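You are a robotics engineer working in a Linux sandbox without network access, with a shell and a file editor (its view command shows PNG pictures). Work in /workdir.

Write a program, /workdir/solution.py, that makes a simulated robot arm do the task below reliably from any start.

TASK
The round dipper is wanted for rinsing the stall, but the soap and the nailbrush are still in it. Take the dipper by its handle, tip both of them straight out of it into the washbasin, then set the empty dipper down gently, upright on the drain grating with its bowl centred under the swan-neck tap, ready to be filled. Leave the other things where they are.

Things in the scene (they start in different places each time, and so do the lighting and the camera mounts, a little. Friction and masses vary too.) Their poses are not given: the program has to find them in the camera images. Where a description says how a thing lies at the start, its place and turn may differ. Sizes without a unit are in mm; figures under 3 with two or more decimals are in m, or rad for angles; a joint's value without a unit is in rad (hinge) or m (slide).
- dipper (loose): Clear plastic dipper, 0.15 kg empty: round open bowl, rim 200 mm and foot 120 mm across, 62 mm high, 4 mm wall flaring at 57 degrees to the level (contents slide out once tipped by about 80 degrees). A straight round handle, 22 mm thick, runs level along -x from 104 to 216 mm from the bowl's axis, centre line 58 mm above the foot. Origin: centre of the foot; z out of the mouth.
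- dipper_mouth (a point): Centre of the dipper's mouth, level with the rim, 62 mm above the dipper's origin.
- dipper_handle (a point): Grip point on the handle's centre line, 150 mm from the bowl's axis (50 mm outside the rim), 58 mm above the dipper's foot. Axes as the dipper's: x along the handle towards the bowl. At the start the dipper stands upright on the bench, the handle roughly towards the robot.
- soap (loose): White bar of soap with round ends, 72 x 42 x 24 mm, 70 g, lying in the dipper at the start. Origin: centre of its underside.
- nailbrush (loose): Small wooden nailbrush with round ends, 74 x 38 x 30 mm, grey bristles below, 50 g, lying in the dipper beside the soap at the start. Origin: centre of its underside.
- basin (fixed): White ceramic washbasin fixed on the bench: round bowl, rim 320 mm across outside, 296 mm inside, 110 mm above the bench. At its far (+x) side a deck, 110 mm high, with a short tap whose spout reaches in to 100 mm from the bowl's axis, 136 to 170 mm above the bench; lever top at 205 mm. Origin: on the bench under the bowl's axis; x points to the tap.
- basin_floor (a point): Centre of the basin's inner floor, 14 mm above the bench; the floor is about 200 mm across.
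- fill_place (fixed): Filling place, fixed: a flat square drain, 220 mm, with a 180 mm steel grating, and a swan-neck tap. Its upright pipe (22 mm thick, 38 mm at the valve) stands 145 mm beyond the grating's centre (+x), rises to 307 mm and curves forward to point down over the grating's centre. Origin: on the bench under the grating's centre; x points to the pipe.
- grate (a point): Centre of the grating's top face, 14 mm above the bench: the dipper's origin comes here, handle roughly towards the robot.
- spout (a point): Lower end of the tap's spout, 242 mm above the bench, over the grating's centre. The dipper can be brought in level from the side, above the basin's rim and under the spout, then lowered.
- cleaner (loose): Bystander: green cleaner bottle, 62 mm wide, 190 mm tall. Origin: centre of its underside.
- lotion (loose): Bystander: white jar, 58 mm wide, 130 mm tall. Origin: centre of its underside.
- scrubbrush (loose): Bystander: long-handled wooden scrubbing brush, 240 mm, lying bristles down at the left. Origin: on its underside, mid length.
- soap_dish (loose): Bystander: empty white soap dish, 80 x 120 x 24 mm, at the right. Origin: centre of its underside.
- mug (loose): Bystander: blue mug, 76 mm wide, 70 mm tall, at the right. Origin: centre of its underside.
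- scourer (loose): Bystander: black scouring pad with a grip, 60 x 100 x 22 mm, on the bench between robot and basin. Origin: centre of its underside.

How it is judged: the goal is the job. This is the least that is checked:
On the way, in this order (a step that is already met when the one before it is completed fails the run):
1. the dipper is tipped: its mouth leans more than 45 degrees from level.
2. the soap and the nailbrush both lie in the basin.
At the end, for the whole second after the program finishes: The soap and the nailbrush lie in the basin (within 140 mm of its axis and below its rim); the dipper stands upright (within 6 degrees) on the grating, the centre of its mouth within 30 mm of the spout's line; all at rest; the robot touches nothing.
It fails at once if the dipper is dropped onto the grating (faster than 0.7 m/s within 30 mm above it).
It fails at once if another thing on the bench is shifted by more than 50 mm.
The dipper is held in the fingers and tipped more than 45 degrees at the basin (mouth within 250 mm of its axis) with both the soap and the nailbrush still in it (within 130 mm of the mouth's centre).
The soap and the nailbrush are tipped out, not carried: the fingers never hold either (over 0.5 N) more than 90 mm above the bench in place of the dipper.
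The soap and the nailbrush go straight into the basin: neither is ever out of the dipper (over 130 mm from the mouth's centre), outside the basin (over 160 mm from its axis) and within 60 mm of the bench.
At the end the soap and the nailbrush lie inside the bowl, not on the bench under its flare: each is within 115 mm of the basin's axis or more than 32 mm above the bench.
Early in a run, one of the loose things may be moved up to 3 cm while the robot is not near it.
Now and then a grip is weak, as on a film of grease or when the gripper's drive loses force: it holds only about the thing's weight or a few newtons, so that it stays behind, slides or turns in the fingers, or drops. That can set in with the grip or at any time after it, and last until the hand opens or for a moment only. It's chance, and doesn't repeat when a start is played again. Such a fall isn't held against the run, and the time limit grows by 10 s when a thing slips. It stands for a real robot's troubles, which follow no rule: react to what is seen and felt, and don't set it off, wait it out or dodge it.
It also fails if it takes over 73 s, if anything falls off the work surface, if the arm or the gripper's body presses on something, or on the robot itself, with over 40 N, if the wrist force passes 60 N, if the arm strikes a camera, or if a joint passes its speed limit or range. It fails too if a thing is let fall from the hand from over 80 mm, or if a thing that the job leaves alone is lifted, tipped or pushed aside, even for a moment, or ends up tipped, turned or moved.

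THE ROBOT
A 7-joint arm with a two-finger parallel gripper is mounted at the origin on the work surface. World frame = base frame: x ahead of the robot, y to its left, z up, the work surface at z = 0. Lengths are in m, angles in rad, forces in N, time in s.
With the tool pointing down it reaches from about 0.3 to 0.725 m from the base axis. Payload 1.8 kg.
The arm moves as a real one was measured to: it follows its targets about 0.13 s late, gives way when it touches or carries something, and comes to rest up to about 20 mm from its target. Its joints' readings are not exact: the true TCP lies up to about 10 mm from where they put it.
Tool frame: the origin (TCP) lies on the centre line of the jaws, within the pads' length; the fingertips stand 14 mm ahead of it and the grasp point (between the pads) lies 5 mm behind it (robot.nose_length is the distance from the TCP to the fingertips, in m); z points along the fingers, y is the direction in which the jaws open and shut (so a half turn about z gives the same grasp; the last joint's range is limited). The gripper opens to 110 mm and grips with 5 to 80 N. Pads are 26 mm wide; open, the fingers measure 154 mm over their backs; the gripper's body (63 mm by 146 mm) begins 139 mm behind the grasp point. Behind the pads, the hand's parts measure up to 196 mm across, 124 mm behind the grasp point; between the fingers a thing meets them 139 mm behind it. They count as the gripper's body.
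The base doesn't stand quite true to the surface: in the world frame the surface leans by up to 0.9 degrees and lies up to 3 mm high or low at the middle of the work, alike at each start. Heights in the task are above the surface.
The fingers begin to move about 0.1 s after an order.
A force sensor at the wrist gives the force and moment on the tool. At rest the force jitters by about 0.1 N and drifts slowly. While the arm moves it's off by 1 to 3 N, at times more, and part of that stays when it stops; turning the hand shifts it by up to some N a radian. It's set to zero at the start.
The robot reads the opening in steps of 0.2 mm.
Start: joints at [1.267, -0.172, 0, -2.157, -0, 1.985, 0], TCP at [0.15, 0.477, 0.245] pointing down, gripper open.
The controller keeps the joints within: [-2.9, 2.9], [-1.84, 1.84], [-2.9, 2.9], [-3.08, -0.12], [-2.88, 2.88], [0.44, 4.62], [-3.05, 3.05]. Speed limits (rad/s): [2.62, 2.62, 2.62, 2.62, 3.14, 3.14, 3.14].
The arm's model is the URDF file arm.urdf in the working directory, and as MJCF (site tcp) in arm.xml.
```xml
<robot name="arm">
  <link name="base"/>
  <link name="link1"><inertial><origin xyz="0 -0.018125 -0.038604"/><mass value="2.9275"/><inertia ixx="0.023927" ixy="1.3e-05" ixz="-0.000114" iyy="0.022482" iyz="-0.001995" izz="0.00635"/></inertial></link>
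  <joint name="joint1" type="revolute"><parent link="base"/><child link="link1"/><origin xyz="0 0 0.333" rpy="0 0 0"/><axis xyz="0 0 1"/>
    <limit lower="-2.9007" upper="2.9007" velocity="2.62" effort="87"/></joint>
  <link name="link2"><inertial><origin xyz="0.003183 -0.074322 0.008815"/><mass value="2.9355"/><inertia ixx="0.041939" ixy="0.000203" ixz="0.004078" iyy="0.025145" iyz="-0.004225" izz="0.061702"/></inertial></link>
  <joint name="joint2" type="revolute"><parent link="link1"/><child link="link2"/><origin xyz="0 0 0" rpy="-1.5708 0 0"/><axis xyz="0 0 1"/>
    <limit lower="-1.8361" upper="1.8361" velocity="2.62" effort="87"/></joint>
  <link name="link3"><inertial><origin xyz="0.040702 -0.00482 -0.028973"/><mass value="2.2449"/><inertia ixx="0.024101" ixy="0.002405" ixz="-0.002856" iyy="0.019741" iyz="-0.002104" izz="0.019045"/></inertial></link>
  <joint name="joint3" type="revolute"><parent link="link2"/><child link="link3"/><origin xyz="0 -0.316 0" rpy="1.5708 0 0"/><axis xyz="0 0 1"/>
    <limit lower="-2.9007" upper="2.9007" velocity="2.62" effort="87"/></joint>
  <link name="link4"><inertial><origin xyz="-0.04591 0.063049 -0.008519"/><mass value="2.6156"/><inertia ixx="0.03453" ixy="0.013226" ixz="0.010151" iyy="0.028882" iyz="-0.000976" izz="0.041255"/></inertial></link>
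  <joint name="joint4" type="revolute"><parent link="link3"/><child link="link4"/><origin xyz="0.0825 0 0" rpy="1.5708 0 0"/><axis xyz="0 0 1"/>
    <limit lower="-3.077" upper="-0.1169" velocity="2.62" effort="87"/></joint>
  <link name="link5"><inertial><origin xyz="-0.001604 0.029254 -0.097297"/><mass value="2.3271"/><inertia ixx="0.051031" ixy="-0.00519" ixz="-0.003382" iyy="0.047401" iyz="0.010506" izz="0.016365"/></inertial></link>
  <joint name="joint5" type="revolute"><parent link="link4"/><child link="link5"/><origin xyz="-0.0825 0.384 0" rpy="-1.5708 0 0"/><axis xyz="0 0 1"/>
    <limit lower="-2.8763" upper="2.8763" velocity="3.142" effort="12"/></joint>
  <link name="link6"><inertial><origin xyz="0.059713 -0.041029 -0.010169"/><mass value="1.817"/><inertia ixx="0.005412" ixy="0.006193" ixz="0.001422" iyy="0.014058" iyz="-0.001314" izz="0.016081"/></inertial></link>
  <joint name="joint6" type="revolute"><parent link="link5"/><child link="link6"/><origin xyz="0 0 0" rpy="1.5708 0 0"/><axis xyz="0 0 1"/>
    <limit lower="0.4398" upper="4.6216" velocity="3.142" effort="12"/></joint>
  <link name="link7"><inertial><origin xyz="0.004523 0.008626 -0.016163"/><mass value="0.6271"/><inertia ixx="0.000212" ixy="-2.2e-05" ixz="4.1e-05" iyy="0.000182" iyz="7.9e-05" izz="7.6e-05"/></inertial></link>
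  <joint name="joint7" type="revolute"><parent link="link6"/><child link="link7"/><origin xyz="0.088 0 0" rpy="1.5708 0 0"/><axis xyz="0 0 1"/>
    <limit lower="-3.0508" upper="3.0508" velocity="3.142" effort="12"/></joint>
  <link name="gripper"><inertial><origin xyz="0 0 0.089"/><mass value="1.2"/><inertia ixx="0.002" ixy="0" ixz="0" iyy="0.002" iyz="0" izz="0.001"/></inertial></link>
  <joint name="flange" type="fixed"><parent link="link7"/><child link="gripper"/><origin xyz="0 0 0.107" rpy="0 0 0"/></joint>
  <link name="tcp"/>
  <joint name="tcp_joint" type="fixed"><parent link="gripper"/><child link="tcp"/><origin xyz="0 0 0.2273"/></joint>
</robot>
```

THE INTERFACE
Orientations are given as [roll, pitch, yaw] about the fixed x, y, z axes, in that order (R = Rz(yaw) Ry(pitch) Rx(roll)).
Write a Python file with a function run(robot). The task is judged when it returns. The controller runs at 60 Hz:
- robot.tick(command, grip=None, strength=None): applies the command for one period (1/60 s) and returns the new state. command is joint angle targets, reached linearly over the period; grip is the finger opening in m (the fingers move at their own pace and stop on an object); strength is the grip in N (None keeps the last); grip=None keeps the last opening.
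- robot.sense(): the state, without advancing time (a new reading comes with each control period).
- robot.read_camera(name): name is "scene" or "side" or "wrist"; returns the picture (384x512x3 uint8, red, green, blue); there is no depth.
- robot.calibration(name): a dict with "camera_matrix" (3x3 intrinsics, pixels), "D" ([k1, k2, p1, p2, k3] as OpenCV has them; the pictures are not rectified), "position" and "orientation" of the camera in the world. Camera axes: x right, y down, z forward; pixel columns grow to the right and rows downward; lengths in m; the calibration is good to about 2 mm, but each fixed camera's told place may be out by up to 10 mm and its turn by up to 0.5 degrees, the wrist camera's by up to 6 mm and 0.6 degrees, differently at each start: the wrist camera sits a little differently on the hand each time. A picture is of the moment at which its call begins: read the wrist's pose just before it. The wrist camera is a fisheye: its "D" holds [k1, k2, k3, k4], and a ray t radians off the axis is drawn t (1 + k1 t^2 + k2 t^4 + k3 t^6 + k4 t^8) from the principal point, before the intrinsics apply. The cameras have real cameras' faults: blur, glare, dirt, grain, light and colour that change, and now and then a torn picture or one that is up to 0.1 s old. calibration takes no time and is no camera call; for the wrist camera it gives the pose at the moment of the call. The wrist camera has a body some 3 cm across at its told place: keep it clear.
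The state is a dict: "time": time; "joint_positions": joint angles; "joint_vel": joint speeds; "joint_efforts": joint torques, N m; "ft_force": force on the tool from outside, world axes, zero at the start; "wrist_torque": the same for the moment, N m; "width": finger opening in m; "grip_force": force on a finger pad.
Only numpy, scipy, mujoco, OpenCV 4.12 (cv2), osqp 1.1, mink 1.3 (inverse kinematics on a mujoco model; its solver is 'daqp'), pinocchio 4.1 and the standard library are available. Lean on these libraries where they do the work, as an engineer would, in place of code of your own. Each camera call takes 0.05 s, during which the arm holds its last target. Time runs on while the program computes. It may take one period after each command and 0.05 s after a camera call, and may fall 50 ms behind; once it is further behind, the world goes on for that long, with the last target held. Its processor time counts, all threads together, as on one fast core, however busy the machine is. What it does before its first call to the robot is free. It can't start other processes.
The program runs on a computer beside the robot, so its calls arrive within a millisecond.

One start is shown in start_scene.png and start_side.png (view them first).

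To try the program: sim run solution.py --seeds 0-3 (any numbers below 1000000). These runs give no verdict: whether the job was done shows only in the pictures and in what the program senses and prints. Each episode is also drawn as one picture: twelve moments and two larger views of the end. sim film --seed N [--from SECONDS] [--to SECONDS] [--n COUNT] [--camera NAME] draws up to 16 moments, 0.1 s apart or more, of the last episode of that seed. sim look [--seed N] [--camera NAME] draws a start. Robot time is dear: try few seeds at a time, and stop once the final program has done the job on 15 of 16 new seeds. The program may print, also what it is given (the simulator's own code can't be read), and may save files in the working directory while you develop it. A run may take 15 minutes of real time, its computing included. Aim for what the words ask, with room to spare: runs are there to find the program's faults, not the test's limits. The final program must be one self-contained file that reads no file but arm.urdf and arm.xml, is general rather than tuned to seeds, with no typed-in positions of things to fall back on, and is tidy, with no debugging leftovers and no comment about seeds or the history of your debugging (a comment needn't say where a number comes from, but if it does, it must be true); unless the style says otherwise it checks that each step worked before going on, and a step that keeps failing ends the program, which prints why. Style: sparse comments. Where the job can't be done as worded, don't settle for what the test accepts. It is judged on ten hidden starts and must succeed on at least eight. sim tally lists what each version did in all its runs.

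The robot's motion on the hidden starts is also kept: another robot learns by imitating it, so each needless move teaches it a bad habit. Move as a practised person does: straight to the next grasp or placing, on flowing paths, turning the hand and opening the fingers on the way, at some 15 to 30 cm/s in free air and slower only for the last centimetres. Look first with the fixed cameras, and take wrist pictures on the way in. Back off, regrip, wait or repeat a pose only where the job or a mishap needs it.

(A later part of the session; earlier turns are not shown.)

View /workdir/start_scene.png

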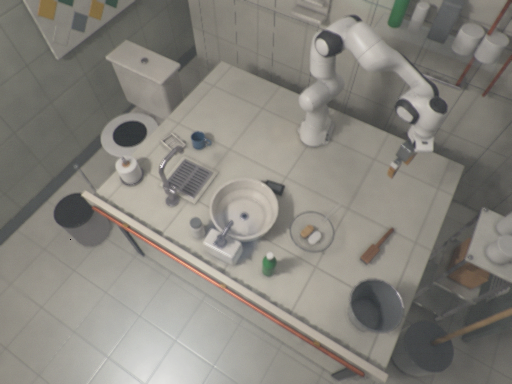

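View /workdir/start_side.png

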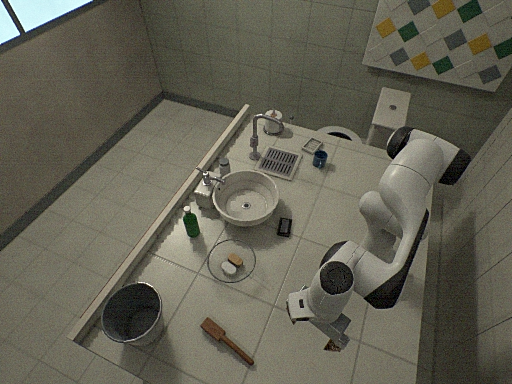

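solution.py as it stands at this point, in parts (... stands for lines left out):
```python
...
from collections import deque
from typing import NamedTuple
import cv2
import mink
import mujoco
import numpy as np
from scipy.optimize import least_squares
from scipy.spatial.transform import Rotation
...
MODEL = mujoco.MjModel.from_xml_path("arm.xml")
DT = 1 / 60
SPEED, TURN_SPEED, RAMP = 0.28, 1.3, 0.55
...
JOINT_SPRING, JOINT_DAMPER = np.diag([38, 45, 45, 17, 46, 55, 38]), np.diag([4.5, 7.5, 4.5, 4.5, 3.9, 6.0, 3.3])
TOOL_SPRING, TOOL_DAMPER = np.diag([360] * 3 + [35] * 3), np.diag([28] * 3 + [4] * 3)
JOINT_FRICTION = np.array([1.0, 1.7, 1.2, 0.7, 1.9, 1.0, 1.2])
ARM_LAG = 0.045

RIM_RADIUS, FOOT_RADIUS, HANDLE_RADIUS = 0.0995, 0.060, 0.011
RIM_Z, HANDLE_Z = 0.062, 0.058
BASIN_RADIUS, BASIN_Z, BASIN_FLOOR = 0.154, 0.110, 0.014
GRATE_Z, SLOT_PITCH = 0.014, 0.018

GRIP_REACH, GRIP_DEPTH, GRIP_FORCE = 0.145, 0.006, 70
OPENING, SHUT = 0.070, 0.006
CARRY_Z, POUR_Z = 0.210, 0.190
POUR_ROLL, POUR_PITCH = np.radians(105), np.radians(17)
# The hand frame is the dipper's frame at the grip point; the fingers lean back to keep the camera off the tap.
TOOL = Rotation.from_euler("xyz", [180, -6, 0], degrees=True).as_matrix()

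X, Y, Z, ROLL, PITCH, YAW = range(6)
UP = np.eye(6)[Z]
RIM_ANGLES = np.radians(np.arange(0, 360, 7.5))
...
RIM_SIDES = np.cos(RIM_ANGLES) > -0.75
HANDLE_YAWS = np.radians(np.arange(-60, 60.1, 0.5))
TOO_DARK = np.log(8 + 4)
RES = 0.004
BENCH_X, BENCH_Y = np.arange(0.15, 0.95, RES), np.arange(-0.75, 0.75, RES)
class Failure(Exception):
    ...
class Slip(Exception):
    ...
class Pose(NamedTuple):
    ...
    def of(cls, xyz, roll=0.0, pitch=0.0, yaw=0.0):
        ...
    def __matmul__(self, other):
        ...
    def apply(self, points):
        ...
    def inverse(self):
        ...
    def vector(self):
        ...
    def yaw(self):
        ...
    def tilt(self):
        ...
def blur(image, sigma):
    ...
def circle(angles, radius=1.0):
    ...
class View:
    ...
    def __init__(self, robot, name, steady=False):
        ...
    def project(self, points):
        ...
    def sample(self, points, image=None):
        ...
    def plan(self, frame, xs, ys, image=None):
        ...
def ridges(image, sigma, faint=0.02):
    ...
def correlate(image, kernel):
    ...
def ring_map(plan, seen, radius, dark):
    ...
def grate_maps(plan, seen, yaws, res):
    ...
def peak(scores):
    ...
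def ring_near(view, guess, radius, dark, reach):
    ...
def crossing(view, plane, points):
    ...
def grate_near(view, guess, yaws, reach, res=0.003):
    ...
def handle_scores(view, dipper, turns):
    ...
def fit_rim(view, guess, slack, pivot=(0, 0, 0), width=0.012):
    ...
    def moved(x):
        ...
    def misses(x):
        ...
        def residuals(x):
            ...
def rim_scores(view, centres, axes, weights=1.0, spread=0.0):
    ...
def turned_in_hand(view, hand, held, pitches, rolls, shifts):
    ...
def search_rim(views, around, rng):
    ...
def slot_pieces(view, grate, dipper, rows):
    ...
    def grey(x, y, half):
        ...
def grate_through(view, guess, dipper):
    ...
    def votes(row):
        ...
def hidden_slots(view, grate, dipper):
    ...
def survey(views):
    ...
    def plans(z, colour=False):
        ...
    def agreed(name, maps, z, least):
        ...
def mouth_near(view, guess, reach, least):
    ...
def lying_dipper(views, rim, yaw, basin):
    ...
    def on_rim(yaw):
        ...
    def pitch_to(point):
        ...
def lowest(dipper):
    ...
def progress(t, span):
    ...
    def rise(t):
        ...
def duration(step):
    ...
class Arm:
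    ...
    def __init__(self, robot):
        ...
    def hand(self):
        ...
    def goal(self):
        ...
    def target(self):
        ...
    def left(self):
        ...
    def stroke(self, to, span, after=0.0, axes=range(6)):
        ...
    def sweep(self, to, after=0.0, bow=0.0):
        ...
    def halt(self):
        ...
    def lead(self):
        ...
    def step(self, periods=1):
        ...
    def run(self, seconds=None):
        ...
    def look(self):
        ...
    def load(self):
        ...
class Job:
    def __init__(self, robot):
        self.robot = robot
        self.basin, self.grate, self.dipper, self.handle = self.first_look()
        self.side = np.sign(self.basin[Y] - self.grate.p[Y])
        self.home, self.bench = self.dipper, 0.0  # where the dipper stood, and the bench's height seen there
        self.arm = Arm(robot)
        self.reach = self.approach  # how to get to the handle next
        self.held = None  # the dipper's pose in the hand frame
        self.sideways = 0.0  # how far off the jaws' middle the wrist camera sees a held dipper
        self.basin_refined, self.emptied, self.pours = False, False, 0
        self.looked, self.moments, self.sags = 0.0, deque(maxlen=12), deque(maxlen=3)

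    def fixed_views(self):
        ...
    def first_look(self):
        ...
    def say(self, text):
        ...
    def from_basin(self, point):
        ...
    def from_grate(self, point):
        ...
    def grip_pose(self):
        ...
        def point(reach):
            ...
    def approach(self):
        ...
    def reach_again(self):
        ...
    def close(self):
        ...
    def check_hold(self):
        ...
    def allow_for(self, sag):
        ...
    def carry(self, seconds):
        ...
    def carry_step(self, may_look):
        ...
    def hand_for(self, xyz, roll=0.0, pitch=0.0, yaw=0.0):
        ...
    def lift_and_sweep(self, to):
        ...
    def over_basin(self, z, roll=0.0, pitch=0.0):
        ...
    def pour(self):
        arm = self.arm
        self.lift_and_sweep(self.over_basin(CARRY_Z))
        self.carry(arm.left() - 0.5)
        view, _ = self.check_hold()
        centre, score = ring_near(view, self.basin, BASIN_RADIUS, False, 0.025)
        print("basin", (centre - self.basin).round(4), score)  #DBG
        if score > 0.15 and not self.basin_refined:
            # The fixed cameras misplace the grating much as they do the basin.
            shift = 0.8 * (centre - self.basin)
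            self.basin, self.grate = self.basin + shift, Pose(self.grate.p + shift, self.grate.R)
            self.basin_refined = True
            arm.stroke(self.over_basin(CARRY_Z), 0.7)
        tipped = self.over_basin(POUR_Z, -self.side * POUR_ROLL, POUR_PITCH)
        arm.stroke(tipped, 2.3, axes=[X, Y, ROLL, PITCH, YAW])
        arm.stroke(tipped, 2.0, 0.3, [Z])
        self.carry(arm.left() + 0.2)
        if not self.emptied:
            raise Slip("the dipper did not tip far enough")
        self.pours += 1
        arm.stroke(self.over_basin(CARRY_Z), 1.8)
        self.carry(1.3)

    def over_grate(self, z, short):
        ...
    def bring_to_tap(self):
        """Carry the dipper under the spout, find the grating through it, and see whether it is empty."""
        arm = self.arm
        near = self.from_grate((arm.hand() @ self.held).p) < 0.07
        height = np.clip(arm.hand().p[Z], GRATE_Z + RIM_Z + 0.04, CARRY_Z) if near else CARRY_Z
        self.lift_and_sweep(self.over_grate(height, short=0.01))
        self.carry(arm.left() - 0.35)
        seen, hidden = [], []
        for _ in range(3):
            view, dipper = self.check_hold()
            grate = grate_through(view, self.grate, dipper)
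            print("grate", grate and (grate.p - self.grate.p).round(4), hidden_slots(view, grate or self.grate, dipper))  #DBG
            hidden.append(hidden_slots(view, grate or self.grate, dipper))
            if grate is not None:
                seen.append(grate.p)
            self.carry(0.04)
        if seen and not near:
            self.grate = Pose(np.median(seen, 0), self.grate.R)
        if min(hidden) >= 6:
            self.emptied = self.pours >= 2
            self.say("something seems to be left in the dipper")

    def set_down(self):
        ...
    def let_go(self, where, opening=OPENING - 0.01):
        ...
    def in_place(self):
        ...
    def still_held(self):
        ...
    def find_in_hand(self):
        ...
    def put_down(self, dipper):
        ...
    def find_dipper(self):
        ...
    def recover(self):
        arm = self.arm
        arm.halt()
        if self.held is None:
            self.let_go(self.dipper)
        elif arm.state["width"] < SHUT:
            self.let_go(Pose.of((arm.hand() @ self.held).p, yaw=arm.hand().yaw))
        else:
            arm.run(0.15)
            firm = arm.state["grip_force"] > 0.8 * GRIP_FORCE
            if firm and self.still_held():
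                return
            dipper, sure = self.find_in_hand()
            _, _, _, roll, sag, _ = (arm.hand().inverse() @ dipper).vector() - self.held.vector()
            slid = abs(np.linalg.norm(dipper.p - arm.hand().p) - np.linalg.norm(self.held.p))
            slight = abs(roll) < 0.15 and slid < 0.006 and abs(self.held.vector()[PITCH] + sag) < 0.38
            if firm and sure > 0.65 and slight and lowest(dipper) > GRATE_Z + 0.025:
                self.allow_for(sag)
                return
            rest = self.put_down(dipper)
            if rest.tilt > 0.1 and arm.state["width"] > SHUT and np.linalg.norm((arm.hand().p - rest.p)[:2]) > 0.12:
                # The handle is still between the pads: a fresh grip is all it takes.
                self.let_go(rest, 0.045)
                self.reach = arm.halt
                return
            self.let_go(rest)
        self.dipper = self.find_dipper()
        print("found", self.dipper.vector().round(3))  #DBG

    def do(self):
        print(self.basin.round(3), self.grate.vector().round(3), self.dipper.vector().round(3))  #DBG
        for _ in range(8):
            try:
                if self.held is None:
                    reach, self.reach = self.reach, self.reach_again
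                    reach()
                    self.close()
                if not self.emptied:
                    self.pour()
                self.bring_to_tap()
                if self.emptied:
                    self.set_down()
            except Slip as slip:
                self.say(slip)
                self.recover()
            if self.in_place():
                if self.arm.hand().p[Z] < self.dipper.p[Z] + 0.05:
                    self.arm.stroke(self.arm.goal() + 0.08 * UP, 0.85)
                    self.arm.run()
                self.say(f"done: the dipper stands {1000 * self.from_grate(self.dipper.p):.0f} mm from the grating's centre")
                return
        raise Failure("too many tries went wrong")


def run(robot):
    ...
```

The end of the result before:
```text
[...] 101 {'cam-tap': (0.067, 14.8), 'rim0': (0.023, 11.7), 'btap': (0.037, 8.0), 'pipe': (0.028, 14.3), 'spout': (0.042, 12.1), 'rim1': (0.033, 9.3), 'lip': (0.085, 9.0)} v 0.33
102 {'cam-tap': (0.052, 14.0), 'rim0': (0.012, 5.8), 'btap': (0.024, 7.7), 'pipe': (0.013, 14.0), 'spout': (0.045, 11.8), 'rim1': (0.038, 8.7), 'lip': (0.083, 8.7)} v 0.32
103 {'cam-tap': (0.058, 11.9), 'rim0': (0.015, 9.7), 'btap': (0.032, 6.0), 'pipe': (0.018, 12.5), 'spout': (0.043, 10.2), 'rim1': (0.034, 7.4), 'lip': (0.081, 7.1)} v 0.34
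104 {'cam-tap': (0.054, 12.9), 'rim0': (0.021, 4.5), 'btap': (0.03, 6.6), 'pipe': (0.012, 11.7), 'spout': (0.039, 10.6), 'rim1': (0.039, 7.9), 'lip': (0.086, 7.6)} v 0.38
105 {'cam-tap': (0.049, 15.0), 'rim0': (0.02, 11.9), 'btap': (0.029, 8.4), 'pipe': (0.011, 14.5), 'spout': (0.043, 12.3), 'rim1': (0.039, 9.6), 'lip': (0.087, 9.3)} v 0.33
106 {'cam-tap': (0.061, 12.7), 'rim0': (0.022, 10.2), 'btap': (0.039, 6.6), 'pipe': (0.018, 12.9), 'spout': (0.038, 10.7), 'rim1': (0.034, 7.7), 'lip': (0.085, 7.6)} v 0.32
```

```bash
cd /workdir; python - <<'E'
s=open('solution.py').read()
s=''.join(l for l in s.splitlines(True) if '#DBG' not in l)
def rep(a,b,new):
    global s
    i=s.index(a);j=s.index(b,i) if b else len(s);s=s[:i]+new+s[j:]
s=s.replace("= 0.145, 0.006, 70","= 0.145, 0.010, 70").replace("CARRY_Z, POUR_Z = 0.210","CARRY_Z, POUR_Z = 0.216")
s=s.replace("            shift = 0.8 * (centre - self.basin)\n","            shift = (centre - self.basin) * [0.8, 0, 0]\n")
s=s.replace("            # The fixed cameras misplace the grating much as they do the basin.\n","            # Only x, since a late picture is wrong along the move. The fixed cameras misplace the grating alike.\n")
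s=s.replace('''            if rest.tilt > 0.1 and arm.state["width"] > SHUT and np.linalg.norm((arm.hand().p - rest.p)[:2]) > 0.12:''','''            if self.from_basin(rest.p) < BASIN_RADIUS and arm.state["width"] > SHUT:''')
s=s.replace("self.reach = arm.halt","self.reach = None").replace("                    reach()\n","                    if reach:\n                        reach()\n")
s=s.replace("# how to get to the handle next","# how to get to the handle next; None if the fingers are round it")
s=s.replace('''        if min(hidden) >= 6:
            self.emptied = self.pours >= 2
''','''        self.leftovers = min(hidden) >= 6
        if self.leftovers:
            self.emptied = self.pours >= 2
''').replace("self.basin_refined, self.emptied, self.pours = False, False, 0","self.basin_refined, self.emptied, self.leftovers, self.pours = False, False, False, 0")
s=s.replace('''                self.say(f"done''','''                if self.leftovers:
                    raise Failure("tipping twice has not emptied the dipper")
                self.say(f"done''')
open('solution.py','w').write(s)
E
sed -i 's/-.206+.006/-.206+.010/' tg.py; sed -i 's/-.006\*R/-.010*R/' clr.py; cat -n solution.py | sed -n '1,900p'
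```

```text
     1	"""Tip the soap and nailbrush out of the dipper into the basin, then stand the dipper under the tap."""
     2	from collections import deque
     3	from typing import NamedTuple
     4	
     5	import cv2
     6	import mink
     7	import mujoco
     8	import numpy as np
     9	from scipy.optimize import least_squares
    10	from scipy.spatial.transform import Rotation
    11	
    12	cv2.setNumThreads(1)
    13	MODEL = mujoco.MjModel.from_xml_path("arm.xml")
    14	DT = 1 / 60
    15	SPEED, TURN_SPEED, RAMP = 0.28, 1.3, 0.55
    16	
    17	# How the arm follows its targets, fitted to recorded moves: springs and dampers at the joints and at the tool.
    18	JOINT_SPRING, JOINT_DAMPER = np.diag([38, 45, 45, 17, 46, 55, 38]), np.diag([4.5, 7.5, 4.5, 4.5, 3.9, 6.0, 3.3])
    19	TOOL_SPRING, TOOL_DAMPER = np.diag([360] * 3 + [35] * 3), np.diag([28] * 3 + [4] * 3)
    20	JOINT_FRICTION = np.array([1.0, 1.7, 1.2, 0.7, 1.9, 1.0, 1.2])
    21	ARM_LAG = 0.045
    22	
    23	RIM_RADIUS, FOOT_RADIUS, HANDLE_RADIUS = 0.0995, 0.060, 0.011
    24	RIM_Z, HANDLE_Z = 0.062, 0.058
    25	BASIN_RADIUS, BASIN_Z, BASIN_FLOOR = 0.154, 0.110, 0.014
    26	GRATE_Z, SLOT_PITCH = 0.014, 0.018
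    27	
    28	GRIP_REACH, GRIP_DEPTH, GRIP_FORCE = 0.145, 0.010, 70
    29	OPENING, SHUT = 0.070, 0.006
    30	CARRY_Z, POUR_Z = 0.216, 0.190
    31	POUR_ROLL, POUR_PITCH = np.radians(105), np.radians(17)
    32	# The hand frame is the dipper's frame at the grip point; the fingers lean back to keep the camera off the tap.
    33	TOOL = Rotation.from_euler("xyz", [180, -6, 0], degrees=True).as_matrix()
    34	
    35	X, Y, Z, ROLL, PITCH, YAW = range(6)
    36	UP = np.eye(6)[Z]
    37	RIM_ANGLES = np.radians(np.arange(0, 360, 7.5))
    38	# Next to the handle the rim hardly shifts in the wrist picture, whatever the held dipper does.
    39	RIM_SIDES = np.cos(RIM_ANGLES) > -0.75
    40	HANDLE_YAWS = np.radians(np.arange(-60, 60.1, 0.5))
    41	TOO_DARK = np.log(8 + 4)
    42	RES = 0.004
    43	BENCH_X, BENCH_Y = np.arange(0.15, 0.95, RES), np.arange(-0.75, 0.75, RES)
    44	
    45	
    46	class Failure(Exception):
    47	    """The job can't go on."""
    48	
    49	
    50	class Slip(Exception):
    51	    """The dipper is not firmly in the fingers."""
    52	
    53	
    54	class Pose(NamedTuple):
    55	    p: np.ndarray
    56	    R: np.ndarray
    57	
    58	    @classmethod
    59	    def of(cls, xyz, roll=0.0, pitch=0.0, yaw=0.0):
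    60	        return cls(np.array(xyz, float), Rotation.from_euler("xyz", [roll, pitch, yaw]).as_matrix())
    61	
    62	    def __matmul__(self, other):
    63	        return Pose(self.apply(other.p), self.R @ other.R)
    64	
    65	    def apply(self, points):
    66	        return self.p + np.asarray(points) @ self.R.T
    67	
    68	    def inverse(self):
    69	        return Pose(-self.R.T @ self.p, self.R.T)
    70	
    71	    def vector(self):
    72	        return np.r_[self.p, Rotation.from_matrix(self.R).as_euler("xyz")]
    73	
    74	    @property
    75	    def yaw(self):
    76	        return np.arctan2(self.R[1, 0], self.R[0, 0])
    77	
    78	    @property
    79	    def tilt(self):
    80	        return np.arccos(np.clip(self.R[2, 2], -1, 1))
    81	
    82	
    83	def blur(image, sigma):
    84	    return cv2.GaussianBlur(image, (0, 0), sigma)
    85	
    86	
    87	def circle(angles, radius=1.0):
    88	    return radius * np.stack([np.cos(angles), np.sin(angles), np.zeros_like(angles)], -1)
    89	
    90	
    91	# ---------------------------------------------------------------- seeing
    92	
    93	class View:
    94	    """A picture and the camera pose it was taken from."""
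    95	
    96	    def __init__(self, robot, name, steady=False):
    97	        cal = robot.calibration(name)
    98	        self.K, self.D = cal["camera_matrix"].tolist(), cal["D"].tolist()
    99	        self.pose = Pose.of(cal["position"], *cal["orientation"])
   100	        self.close = name == "wrist"
   101	        self.rgb = robot.read_camera(name)
   102	        if steady:
   103	            a, b = robot.read_camera(name), robot.read_camera(name)
   104	            self.rgb = np.maximum(np.minimum(a, b), np.minimum(np.maximum(a, b), self.rgb))
   105	        self.grey = np.log(cv2.cvtColor(self.rgb.astype(np.float32), cv2.COLOR_RGB2GRAY) + 8)
   106	
   107	    def project(self, points):
   108	        local = self.pose.inverse().apply(points.reshape(-1, 3)).T.astype(np.float32)
   109	        x, y = (local[:2] / np.maximum(local[2], 1e-3)).reshape(2, *points.shape[:-1])
   110	        r2 = np.minimum(x * x + y * y + 1e-12, 2.0)
   111	        D, K = self.D, self.K
   112	        if self.close:
   113	            t = np.arctan(np.sqrt(r2))
   114	            t2 = np.minimum(t * t, 0.6)
   115	            f = t * (1 + t2 * (D[0] + t2 * (D[1] + t2 * (D[2] + t2 * D[3])))) / np.sqrt(r2)
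   116	            u, v = x * f, y * f
   117	        else:
   118	            f = 1 + r2 * (D[0] + r2 * (D[1] + r2 * D[4]))
   119	            u = x * f + 2 * D[2] * x * y + D[3] * (r2 + 2 * x * x)
   120	            v = y * f + 2 * D[3] * x * y + D[2] * (r2 + 2 * y * y)
   121	        return K[0][0] * u + K[0][2], K[1][1] * v + K[1][2]
   122	
   123	    def sample(self, points, image=None):
   124	        """Picture values at a 2-D array of world points, and which of them are in sight."""
   125	        u, v = self.project(points)
   126	        rows, columns = self.grey.shape
   127	        values = cv2.remap(self.grey if image is None else image, u, v, cv2.INTER_LINEAR,
   128	                           borderMode=cv2.BORDER_REPLICATE)
   129	        return values, (u > 1) & (u < columns - 2) & (v > 1) & (v < rows - 2)
   130	
   131	    def plan(self, frame, xs, ys, image=None):
   132	        """The picture redrawn on a frame's xy plane."""
   133	        return self.sample(frame.p + xs[:, None, None] * frame.R[:, 0] + ys[:, None] * frame.R[:, 1], image)
   134	
   135	
   136	def ridges(image, sigma, faint=0.02):
   137	    """Dark thin lines, as the cosine and sine of twice their normal's angle to the picture's first axis."""
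   138	    g = blur(image, sigma)
   139	    xx, yy, xy = (cv2.Sobel(g, -1, a, b, scale=0.25 * sigma ** 2) for a, b in ((0, 2), (2, 0), (1, 1)))
   140	    weight = (xx + yy > 0) / (np.hypot(xx - yy, 2 * xy) + faint)
   141	    return weight * (xx - yy), weight * 2 * xy
   142	
   143	
   144	def correlate(image, kernel):
   145	    return cv2.filter2D(image, -1, kernel, borderType=cv2.BORDER_CONSTANT)
   146	
   147	
   148	def ring_map(plan, seen, radius, dark):
   149	    cos, sin = ridges(plan if dark else -plan, 1.0)
   150	    n = int(radius / RES) + 3
   151	    x, y = np.mgrid[-n:n + 1, -n:n + 1]
   152	    band = np.exp(-(np.hypot(x, y) - radius / RES) ** 2)
   153	    band /= band.sum()
   154	    angle = 2 * np.arctan2(y, x)
   155	    return correlate(cos * seen, band * np.cos(angle)) + correlate(sin * seen, band * np.sin(angle))
   156	
   157	
   158	def grate_maps(plan, seen, yaws, res):
   159	    """For each yaw, how well two columns of nine slots in a square frame match at each place."""
   160	    fine = plan - blur(plan, 0.006 / res)
   161	    fine *= seen / np.sqrt(blur(fine * fine, 0.012 / res) + 0.01 ** 2)
   162	    edges = seen * np.tanh(abs(cv2.Sobel(blur(plan, 0.002 / res), -1, 0, 1)) / (60 * res))
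   163	    n = int(0.13 / res)
   164	    i, j = np.mgrid[-n:n + 1, -n:n + 1] * res
   165	    maps = []
   166	    for yaw in yaws:
   167	        x, y = abs(i * np.cos(yaw) + j * np.sin(yaw)), abs(j * np.cos(yaw) - i * np.sin(yaw))
   168	        columns = np.clip((0.033 - abs(y - 0.043)) / res + 0.5, 0, 1)
   169	        rows = -np.cos(2 * np.pi * x / SLOT_PITCH) * (x < 4.5 * SLOT_PITCH)
   170	        slots = rows * (1.5 * columns - 0.5) * (y < 0.105) / abs(rows * columns).sum()
   171	        frame = sum(np.exp(-((x - half) / 0.004) ** 2) * (y < half) for half in (0.09, 0.11))
   172	        maps.append(correlate(fine, slots) + correlate(edges, 0.5 * frame / frame.sum()))
   173	    return np.array(maps)
   174	
   175	
   176	def peak(scores):
   177	    return np.unravel_index(scores.argmax(), scores.shape)
   178	
   179	
   180	def ring_near(view, guess, radius, dark, reach):
   181	    grid = np.arange(-radius - reach - 0.012, radius + reach + 0.013, RES)
   182	    scores = ring_map(*view.plan(Pose.of(guess), grid, grid), radius, dark)
   183	    scores *= np.hypot(grid[:, None], grid) < reach
   184	    i, j = peak(scores)
   185	    return guess + np.array([grid[i], grid[j], 0]), scores[i, j]
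   186	
   187	
   188	def crossing(view, plane, points):
   189	    """How far from a plane's origin the lines of sight to the points cross it."""
   190	    local = plane.inverse()
   191	    eye, ends = local.apply(view.pose.p), local.apply(points)
   192	    return np.linalg.norm(eye + (ends - eye) * (eye[2] / (eye[2] - ends[..., 2:])), axis=-1)
   193	
   194	
   195	def grate_near(view, guess, yaws, reach, res=0.003):
   196	    grid = np.arange(-0.125 - reach, 0.125 + reach, res)
   197	    scores = grate_maps(*view.plan(Pose.of(guess), grid, grid), yaws, res) * (np.hypot(grid[:, None], grid) < reach)
   198	    k, i, j = peak(scores)
   199	    return Pose.of(guess + np.array([grid[i], grid[j], 0]), yaw=yaws[k]), scores[k, i, j]
   200	
   201	
   202	def handle_scores(view, dipper, turns):
   203	    """How much a bar that is paler inside both its edges shows along each direction from the mouth."""
   204	    inner, outer = ([0.0072, 0.0078], [0.0098, 0.0103]) if view.close else ([0.001, 0.0045], [0.0098, 0.0128])
   205	    across = np.r_[inner, outer]
   206	    x, y = np.meshgrid(-np.arange(0.116, 0.211, 0.002), np.r_[across, -across], indexing="ij")
   207	    cos, sin = np.cos(turns)[:, None, None], np.sin(turns)[:, None, None]
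   208	    points = np.stack(np.broadcast_arrays(x * cos - y * sin, x * sin + y * cos, HANDLE_Z - RIM_Z), -1)
   209	    strips, seen = view.sample(dipper.apply(points.reshape(len(turns), -1, 3)))
   210	    strips = strips.reshape(len(turns), -1, 4, 2, 2, 2).mean((2, 5))
   211	    steps = (strips[..., 0] - strips[..., 1]).min(2)
   212	    return np.maximum(np.tanh(steps / (0.008 if view.close else 0.015)), -0.3).mean(1) * seen.mean(1)
   213	
   214	
   215	def fit_rim(view, guess, slack, pivot=(0, 0, 0), width=0.012):
   216	    """Fit the dipper's pose to its dark rim. slack: expected shift (x, y, z) and turn (x, y) about the pivot.
   217	
   218	    Returns the pose and the share of the rim in sight that was found there (nan if too little is in sight)."""
   219	    offsets = np.arange(-width - 0.006, width + 0.0061, 0.001)
   220	    spokes = circle(np.radians(np.arange(0, 360, 5.0)))
   221	    points = guess.apply(spokes[:, None] * (RIM_RADIUS + offsets)[:, None])
   222	    profiles, seen = view.sample(points)
   223	    profiles = cv2.blur(profiles, (4, 1), anchor=(2, 0))
   224	    dip = np.minimum(profiles[:, :-12], profiles[:, 12:]) - profiles[:, 6:-6]
   225	    marks = points[np.arange(len(points)), 6 + dip.argmax(1)][seen.all(1) & (profiles.max(1) > TOO_DARK)]
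   226	    if len(marks) < 12:
   227	        return guess, np.nan
   228	
   229	    def moved(x):
   230	        shift = x * slack
   231	        R = Rotation.from_rotvec([*shift[3:], 0]).as_matrix()
   232	        return guess @ Pose(pivot + shift[:3] - R @ pivot, R)
   233	
   234	    def misses(x):
   235	        return crossing(view, moved(x), marks) - RIM_RADIUS
   236	
   237	    x = np.zeros(5)
   238	    for scale in (0.004, 0.001):
   239	        def residuals(x):
   240	            m = misses(x) / scale
   241	            return np.r_[m / np.sqrt(1 + m * m), 0.5 * x]
   242	        x = least_squares(residuals, x, method="lm", ftol=1e-3, max_nfev=60).x
   243	    return moved(x), np.mean(abs(misses(x)) < 0.002)
   244	
   245	
   246	def rim_scores(view, centres, axes, weights=1.0, spread=0.0):
   247	    """How well a dark rim shows for many poses of the mouth at once; spread widens the match."""
   248	    sigma, size = (3.0, 15) if view.close else (1.0, 5)
   249	    darkness = cv2.morphologyEx(blur(view.grey, sigma / 2), cv2.MORPH_BLACKHAT, np.ones((size, size), np.uint8))
   250	    field = np.dstack(ridges(view.grey, sigma, 0.005)) * np.tanh(darkness / (0.2 if view.close else 0.1))[..., None]
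   251	    if spread:
   252	        wide = spread * view.K[0][0] / np.linalg.norm(centres.mean(0) - view.pose.p)
   253	        field = blur(field, wide) * np.float32(np.hypot(1, wide / sigma))
   254	    points = centres[:, None] + circle(RIM_ANGLES, RIM_RADIUS) @ axes.transpose(0, 2, 1)
   255	    found, seen = view.sample(points, field)
   256	    du, dv = (np.roll(a, 1, 1) - np.roll(a, -1, 1) for a in view.project(points))
   257	    along = (found[..., 0] * (du * du - dv * dv) - found[..., 1] * 2 * du * dv) / (du * du + dv * dv + 1e-6)
   258	    # Seen edge-on, a rim would match any straight line.
   259	    sight = centres - view.pose.p
   260	    facing = abs(np.sum(sight * axes[..., 2], 1)) / np.linalg.norm(sight, axis=1)
   261	    counted = seen * weights
   262	    mean = (np.clip(along / 0.7, -0.3, 1) * counted).sum(1) / np.maximum(counted.sum(1), 0.25 * np.mean(weights) * len(RIM_ANGLES))
   263	    return mean * np.minimum(facing / 0.3, 1)
   264	
   265	
   266	def turned_in_hand(view, hand, held, pitches, rolls, shifts):
   267	    """Scores for a held dipper that has pivoted between the pads, rolled or shifted, and the best such pose."""
   268	    pitch, roll, k = (a.ravel() for a in np.meshgrid(pitches, rolls, range(len(shifts)), indexing="ij"))
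   269	    pivots = Rotation.from_euler("y", pitch[:, None]).as_matrix()
   270	    centres = hand.apply(np.einsum("nij,nj->ni", pivots, held.p + shifts[k]))
   271	    axes = hand.R @ pivots @ held.R @ Rotation.from_euler("x", roll[:, None]).as_matrix()
   272	    scores = rim_scores(view, centres, axes, np.where(RIM_SIDES, 1.0, 0.15))
   273	    return scores.reshape(len(pitches), len(rolls), -1), Pose(centres[scores.argmax()], axes[scores.argmax()])
   274	
   275	
   276	def search_rim(views, around, rng):
   277	    """The pose of a rim lying anyhow near a place, by refining the best of many guesses against all views."""
   278	    centres = np.c_[around[:2] + rng.normal(0, 0.06, (15000, 2)), rng.uniform(0.05, 0.15, 15000)]
   279	    normals = rng.normal([0, 0, 1], [0.35, 0.35, 0], (15000, 3))
   280	    for spread in (0.012, 0.012, 0.008, 0.006, 0.004, 0.003, 0.002):
   281	        normals /= np.linalg.norm(normals, axis=1, keepdims=True)
   282	        forward = np.cross([0, 1, 0], normals)
   283	        forward /= np.linalg.norm(forward, axis=1, keepdims=True)
   284	        axes = np.stack([forward, np.cross(normals, forward), normals], -1)
   285	        scores = sum(rim_scores(v, centres, axes, spread=spread if v.close else max(spread, 0.008)) for v in views)
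   286	        # The basin's floor is a ring of the same size, but lower.
< truncated lines 287-639 >
...          self.sideways = hand.inverse().apply(dipper.p)[Y]
   640	        else:
   641	            square = Pose.of([GRIP_REACH, self.sideways, RIM_Z - HANDLE_Z])
   642	            _, expected = turned_in_hand(view, hand, square, np.radians(np.arange(-20, 21, 2)),
   643	                                         np.radians(np.arange(-48, 49, 4)), np.outer(np.arange(-8, 21), [0.003, 0, 0]))
   644	            dipper, share = fit_rim(view, expected, [0.002, 0.001, 0.002, 0.05, 0.03],
   645	                                    pivot=expected.inverse().apply(hand.p), width=0.006)
   646	        self.held = hand.inverse() @ (dipper if share > 0.5 else expected)
   647	        self.looked, arm.free = arm.clock, True
   648	        self.sags.clear()
   649	
   650	    # -- carrying
   651	
   652	    def check_hold(self):
   653	        """Look whether the rim is still where it was in the hand. Returns the picture and the dipper's pose."""
   654	        pitches, rolls = np.radians(np.arange(-14, 70, 1.5)), np.radians(np.arange(-42, 43, 6))
   655	        for _ in range(2):
   656	            view, hand = self.arm.look(), self.arm.hand()
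   657	            self.looked = self.arm.clock
   658	            # Rolled onto its side, the dipper bends the fingers by a few millimetres.
   659	            sways = -hand.R[Z, Y] * np.array([[0, 0.001, 0], [0, 0.0045, 0]])
   660	            scores, _ = turned_in_hand(view, hand, self.held, pitches, rolls, sways)
   661	            by_pitch = scores[:, abs(rolls) < 0.16].max((1, 2)) * (abs(pitches - 0.03) < 0.17)
   662	            unmoved, best = by_pitch.max(), scores.max()
   663	            grey, seen = view.sample((hand @ self.held).apply(circle(RIM_ANGLES[None, RIM_SIDES], RIM_RADIUS - 0.008)))
   664	            lit = np.sum(seen & (grey > TOO_DARK + 0.3)) / max(seen.sum(), 8)
   665	            if best > max(unmoved + 0.28, 0.6):
   666	                break
   667	            if best < max(unmoved + 0.22, 0.4) and unmoved >= 0.24 * lit - 0.02:
   668	                self.sags.append(pitches[by_pitch.argmax()] if unmoved > 0.6 else 0.0)
   669	                if len(self.sags) == 3 and (min(self.sags) > 0.11 or max(self.sags) < -0.07):
   670	                    self.allow_for(np.median(self.sags))
   671	                dipper = hand @ self.held
   672	                if dipper.tilt > POUR_ROLL - 0.15:
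   673	                    self.emptied = True
   674	                return view, dipper
   675	        raise Slip("the dipper has turned in the fingers")
   676	
   677	    def allow_for(self, sag):
   678	        self.say(f"allowing for a sag of {np.degrees(sag):.0f} degrees in the fingers")
   679	        self.held = Pose.of([0, 0, 0], pitch=sag) @ self.held
   680	        self.sags.clear()
   681	
   682	    def carry(self, seconds):
   683	        arm, end = self.arm, self.arm.clock + seconds
   684	        while arm.clock < end - DT / 2:
   685	            self.carry_step(end - arm.clock > 0.1)
   686	
   687	    def carry_step(self, may_look):
   688	        arm = self.arm
   689	        arm.step()
   690	        if arm.state["width"] < SHUT:
   691	            raise Slip("the dipper has left the fingers")
   692	        if arm.state["grip_force"] < 0.2 * GRIP_FORCE:
   693	            raise Slip("the fingers have lost their force")
   694	        self.moments.append(arm.load()[1])
   695	        lighter = np.mean(list(self.moments)[-2:]) < np.median(self.moments) - 0.22
   696	        if may_look and arm.clock - self.looked > (0.06 if lighter else 0.27):
   697	            self.check_hold()
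   698	
   699	    def hand_for(self, xyz, roll=0.0, pitch=0.0, yaw=0.0):
   700	        """The hand's pose that gives the dipper's mouth this pose above the bench."""
   701	        return (Pose.of(xyz, roll, pitch, yaw) @ self.held.inverse()).vector() + self.bench * UP
   702	
   703	    def lift_and_sweep(self, to):
   704	        arm = self.arm
   705	        step = (to - arm.goal()) * [0, 0, 1, 1, 1, 0]
   706	        span = duration(step) + 0.1
   707	        overlap = 0.3 if self.from_basin(arm.hand().apply([GRIP_REACH, 0, 0])) < BASIN_RADIUS else 0.55
   708	        arm.stroke(to, span, axes=[Z, ROLL, PITCH])
   709	        distance = np.linalg.norm((to - arm.goal())[:2])
   710	        arm.sweep(to, after=span - overlap if np.linalg.norm(step) > 0.03 else 0, bow=min(0.015, distance / 15))
   711	
   712	    def over_basin(self, z, roll=0.0, pitch=0.0):
   713	        # A dipper that droops in the fingers is levelled only as far as the elbow can fold.
   714	        droop = max(self.held.vector()[PITCH] - 0.1 - pitch, 0)
   715	        # Short of the basin's tap, and past the middle because the things leave the rim moving sideways.
   716	        mouth = [self.basin[X] - 0.036, self.basin[Y] - 0.035 * self.side, z + FOOT_RADIUS * droop]
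   717	        return self.hand_for(mouth, roll, pitch + droop, -0.15 * self.side)
   718	
   719	    def pour(self):
   720	        arm = self.arm
   721	        self.lift_and_sweep(self.over_basin(CARRY_Z))
   722	        self.carry(arm.left() - 0.5)
   723	        view, _ = self.check_hold()
   724	        centre, score = ring_near(view, self.basin, BASIN_RADIUS, False, 0.025)
   725	        if score > 0.15 and not self.basin_refined:
   726	            # Only x, since a late picture is wrong along the move. The fixed cameras misplace the grating alike.
   727	            shift = (centre - self.basin) * [0.8, 0, 0]
   728	            self.basin, self.grate = self.basin + shift, Pose(self.grate.p + shift, self.grate.R)
   729	            self.basin_refined = True
   730	            arm.stroke(self.over_basin(CARRY_Z), 0.7)
   731	        tipped = self.over_basin(POUR_Z, -self.side * POUR_ROLL, POUR_PITCH)
   732	        arm.stroke(tipped, 2.3, axes=[X, Y, ROLL, PITCH, YAW])
   733	        arm.stroke(tipped, 2.0, 0.3, [Z])
   734	        self.carry(arm.left() + 0.2)
   735	        if not self.emptied:
   736	            raise Slip("the dipper did not tip far enough")
   737	        self.pours += 1
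   738	        arm.stroke(self.over_basin(CARRY_Z), 1.8)
   739	        self.carry(1.3)
   740	
   741	    def over_grate(self, z, short):
   742	        x, y, _ = self.grate.p
   743	        return self.hand_for([x - short, y, z], yaw=0.6 * np.arctan2(y, x))
   744	
   745	    def bring_to_tap(self):
   746	        """Carry the dipper under the spout, find the grating through it, and see whether it is empty."""
   747	        arm = self.arm
   748	        near = self.from_grate((arm.hand() @ self.held).p) < 0.07
   749	        height = np.clip(arm.hand().p[Z], GRATE_Z + RIM_Z + 0.04, CARRY_Z) if near else CARRY_Z
   750	        self.lift_and_sweep(self.over_grate(height, short=0.01))
   751	        self.carry(arm.left() - 0.35)
   752	        seen, hidden = [], []
   753	        for _ in range(3):
   754	            view, dipper = self.check_hold()
   755	            grate = grate_through(view, self.grate, dipper)
   756	            hidden.append(hidden_slots(view, grate or self.grate, dipper))
   757	            if grate is not None:
   758	                seen.append(grate.p)
   759	            self.carry(0.04)
   760	        if seen and not near:
   761	            self.grate = Pose(np.median(seen, 0), self.grate.R)
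   762	        self.leftovers = min(hidden) >= 6
   763	        if self.leftovers:
   764	            self.emptied = self.pours >= 2
   765	            self.say("something seems to be left in the dipper")
   766	
   767	    def set_down(self):
   768	        arm = self.arm
   769	        rest = self.over_grate(GRATE_Z + RIM_Z, short=0.003)
   770	        arm.stroke(rest, 0.55, axes=[X, Y, ROLL, PITCH, YAW])
   771	        drop = arm.goal()[Z] - rest[Z]
   772	        arm.stroke(rest + 0.028 * UP, 0.45 + 4.5 * drop, axes=[Z])
   773	        arm.stroke(rest - 0.018 * UP, 1.75, 2.5 * drop, [Z])
   774	        loads = []
   775	        while arm.left() > 0:
   776	            height = arm.hand().p[Z] - rest[Z]
   777	            self.carry_step(height > 0.03)
   778	            loads.append(arm.load())
   779	            force, moment = np.mean(loads[-3:], 0) - np.median(loads[:45], 0)
   780	            if height < 0.025 and (moment < -0.22 or force > 4):
   781	                break
   782	            if force > 9:
   783	                raise Slip("the dipper has met something above the grating")
   784	        arm.halt()
   785	        arm.free = False
   786	        arm.run(0.08)
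   787	        self.let_go(arm.hand() @ self.held)
   788	        arm.stroke(arm.goal() + [-0.01, 0, 0.08, 0, 0, 0], 0.85)
   789	        arm.run()
   790	        mouth = mouth_near(arm.look(), np.r_[self.dipper.p[:2], self.bench + GRATE_Z + RIM_Z], 0.024, 0.35)
   791	        self.dipper = self.find_dipper() if mouth is None else Pose.of(mouth.p, yaw=self.dipper.yaw)
   792	
   793	    def let_go(self, where, opening=OPENING - 0.01):
   794	        arm = self.arm
   795	        self.dipper, self.held = where, None
   796	        arm.opening, arm.force = opening, GRIP_FORCE
   797	        arm.run(0.3)
   798	        arm.free = True
   799	
   800	    def in_place(self):
   801	        upright = abs(self.dipper.p[Z] - self.bench - GRATE_Z - RIM_Z) < 0.02
   802	        return self.emptied and self.held is None and upright and self.from_grate(self.dipper.p) < 0.019
   803	
   804	    # -- mishaps
   805	
   806	    def still_held(self):
   807	        try:
   808	            self.check_hold()
   809	        except Slip:
   810	            return False
   811	        return True
   812	
   813	    def find_in_hand(self):
   814	        """The pose of a dipper that has pivoted, rolled or slid between the pads, and how sure that is."""
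   815	        view, hand = self.arm.look(), self.arm.hand()
   816	        scores, dipper = turned_in_hand(view, hand, self.held, np.radians(np.arange(-20, 68, 2)),
   817	                                        np.radians(np.arange(-72, 73, 6)), np.outer(np.arange(-1, 10), [0.004, 0, 0]))
   818	        if scores.max() < 0.45:
   819	            dipper = hand @ Pose.of([0, 0, 0], pitch=0.8) @ self.held  # most likely it hangs down
   820	        return dipper, scores.max()
   821	
   822	    def put_down(self, dipper):
   823	        """Lower a dipper that hangs askew into the basin, or onto the grating or its old place."""
   824	        arm, hand = self.arm, self.arm.hand()
   825	        reach = np.clip(np.linalg.norm(dipper.p - hand.p), 0.14, 0.2)
   826	        if self.from_basin(dipper.p) < BASIN_RADIUS:
   827	            # With the handle across the rim and the fingers just outside it.
   828	            on_rim = self.basin - BASIN_RADIUS * circle(hand.yaw) + [0, 0, self.bench + HANDLE_RADIUS]
   829	            rest = Pose.of(on_rim, pitch=0.25, yaw=hand.yaw) @ Pose.of([reach - 0.028, 0, RIM_Z - HANDLE_Z])
   830	        elif self.side * (dipper.p[Y] - self.basin[Y]) < 0:
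   831	            rest = Pose.of(self.grate.p + [0, 0, self.bench + RIM_Z], yaw=hand.yaw)
   832	        else:
   833	            rest = self.home
   834	        to = (rest @ Pose.of([-reach, 0, HANDLE_Z - RIM_Z])).vector()
   835	        span = 1.3 * duration(to - arm.goal())
   836	        arm.stroke(to, 0.8 * span, axes=[X, Y, ROLL, PITCH, YAW])
   837	        arm.stroke(to, span + 0.2, axes=[Z])
   838	        arm.free = False
   839	        before = arm.state["ft_force"]
   840	        while arm.left() > 0 and arm.state["width"] > SHUT:
   841	            arm.step()
   842	            push = np.linalg.norm(arm.state["ft_force"] - before)
   843	            if push > 6 or arm.left() < 0.4:
   844	                arm.force = 5  # lets the dipper settle between the pads
   845	            if push > 20:
   846	                break
   847	        arm.halt()
   848	        return rest
   849	
   850	    def find_dipper(self):
   851	        """The pose of the loose dipper near where it was last known, however it lies."""
   852	        arm, last = self.arm, self.dipper
   853	        for attempt in range(3):
   854	            view, hand = arm.look(), arm.hand()
   855	            if self.from_basin(last.p) > BASIN_RADIUS:
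   856	                floor = GRATE_Z if self.from_grate(last.p) < 0.1 else 0
   857	                mouth = mouth_near(view, np.r_[last.p[:2], self.bench + floor + RIM_Z], 0.06, 0.6)
   858	                if mouth is not None:
   859	                    handle = handle_scores(view, mouth, HANDLE_YAWS) - 0.6 * abs(HANDLE_YAWS - last.yaw)
   860	                    if handle.max() > 0.2:
   861	                        return Pose.of(mouth.p, yaw=HANDLE_YAWS[handle.argmax()])
   862	            views = self.fixed_views() + [view]
   863	            rim = search_rim(views, last.p, np.random.default_rng(attempt))
   864	            dipper, sure = lying_dipper(views, rim, last.yaw, self.basin + self.bench * UP[:3])
   865	            if sure:
   866	                if lowest(dipper) < -0.03:
   867	                    raise Failure("the dipper lies upside down")
   868	                return dipper
   869	            # Look again from higher up, over the best guess.
   870	            above = np.r_[dipper.p[:2] - 0.13 * circle(hand.yaw)[:2], 0.22 + 0.02 * attempt, 0, 0, hand.yaw]
   871	            above[X] = np.clip(above[X], 0.3, max(hand.p[X], self.grate.p[X] - 0.13))
   872	            self.lift_and_sweep(above)
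   873	            arm.run()
   874	        raise Failure("the dipper can't be found again")
   875	
   876	    def recover(self):
   877	        arm = self.arm
   878	        arm.halt()
   879	        if self.held is None:
   880	            self.let_go(self.dipper)
   881	        elif arm.state["width"] < SHUT:
   882	            self.let_go(Pose.of((arm.hand() @ self.held).p, yaw=arm.hand().yaw))
   883	        else:
   884	            arm.run(0.15)
   885	            firm = arm.state["grip_force"] > 0.8 * GRIP_FORCE
   886	            if firm and self.still_held():
   887	                return
   888	            dipper, sure = self.find_in_hand()
   889	            _, _, _, roll, sag, _ = (arm.hand().inverse() @ dipper).vector() - self.held.vector()
   890	            slid = abs(np.linalg.norm(dipper.p - arm.hand().p) - np.linalg.norm(self.held.p))
   891	            slight = abs(roll) < 0.15 and slid < 0.006 and abs(self.held.vector()[PITCH] + sag) < 0.38
   892	            if firm and sure > 0.65 and slight and lowest(dipper) > GRATE_Z + 0.025:
   893	                self.allow_for(sag)
   894	                return
   895	            rest = self.put_down(dipper)
   896	            if self.from_basin(rest.p) < BASIN_RADIUS and arm.state["width"] > SHUT:
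   897	                # The handle is still between the pads: a fresh grip is all it takes.
   898	                self.let_go(rest, 0.045)
   899	                self.reach = None
   900	                return
```

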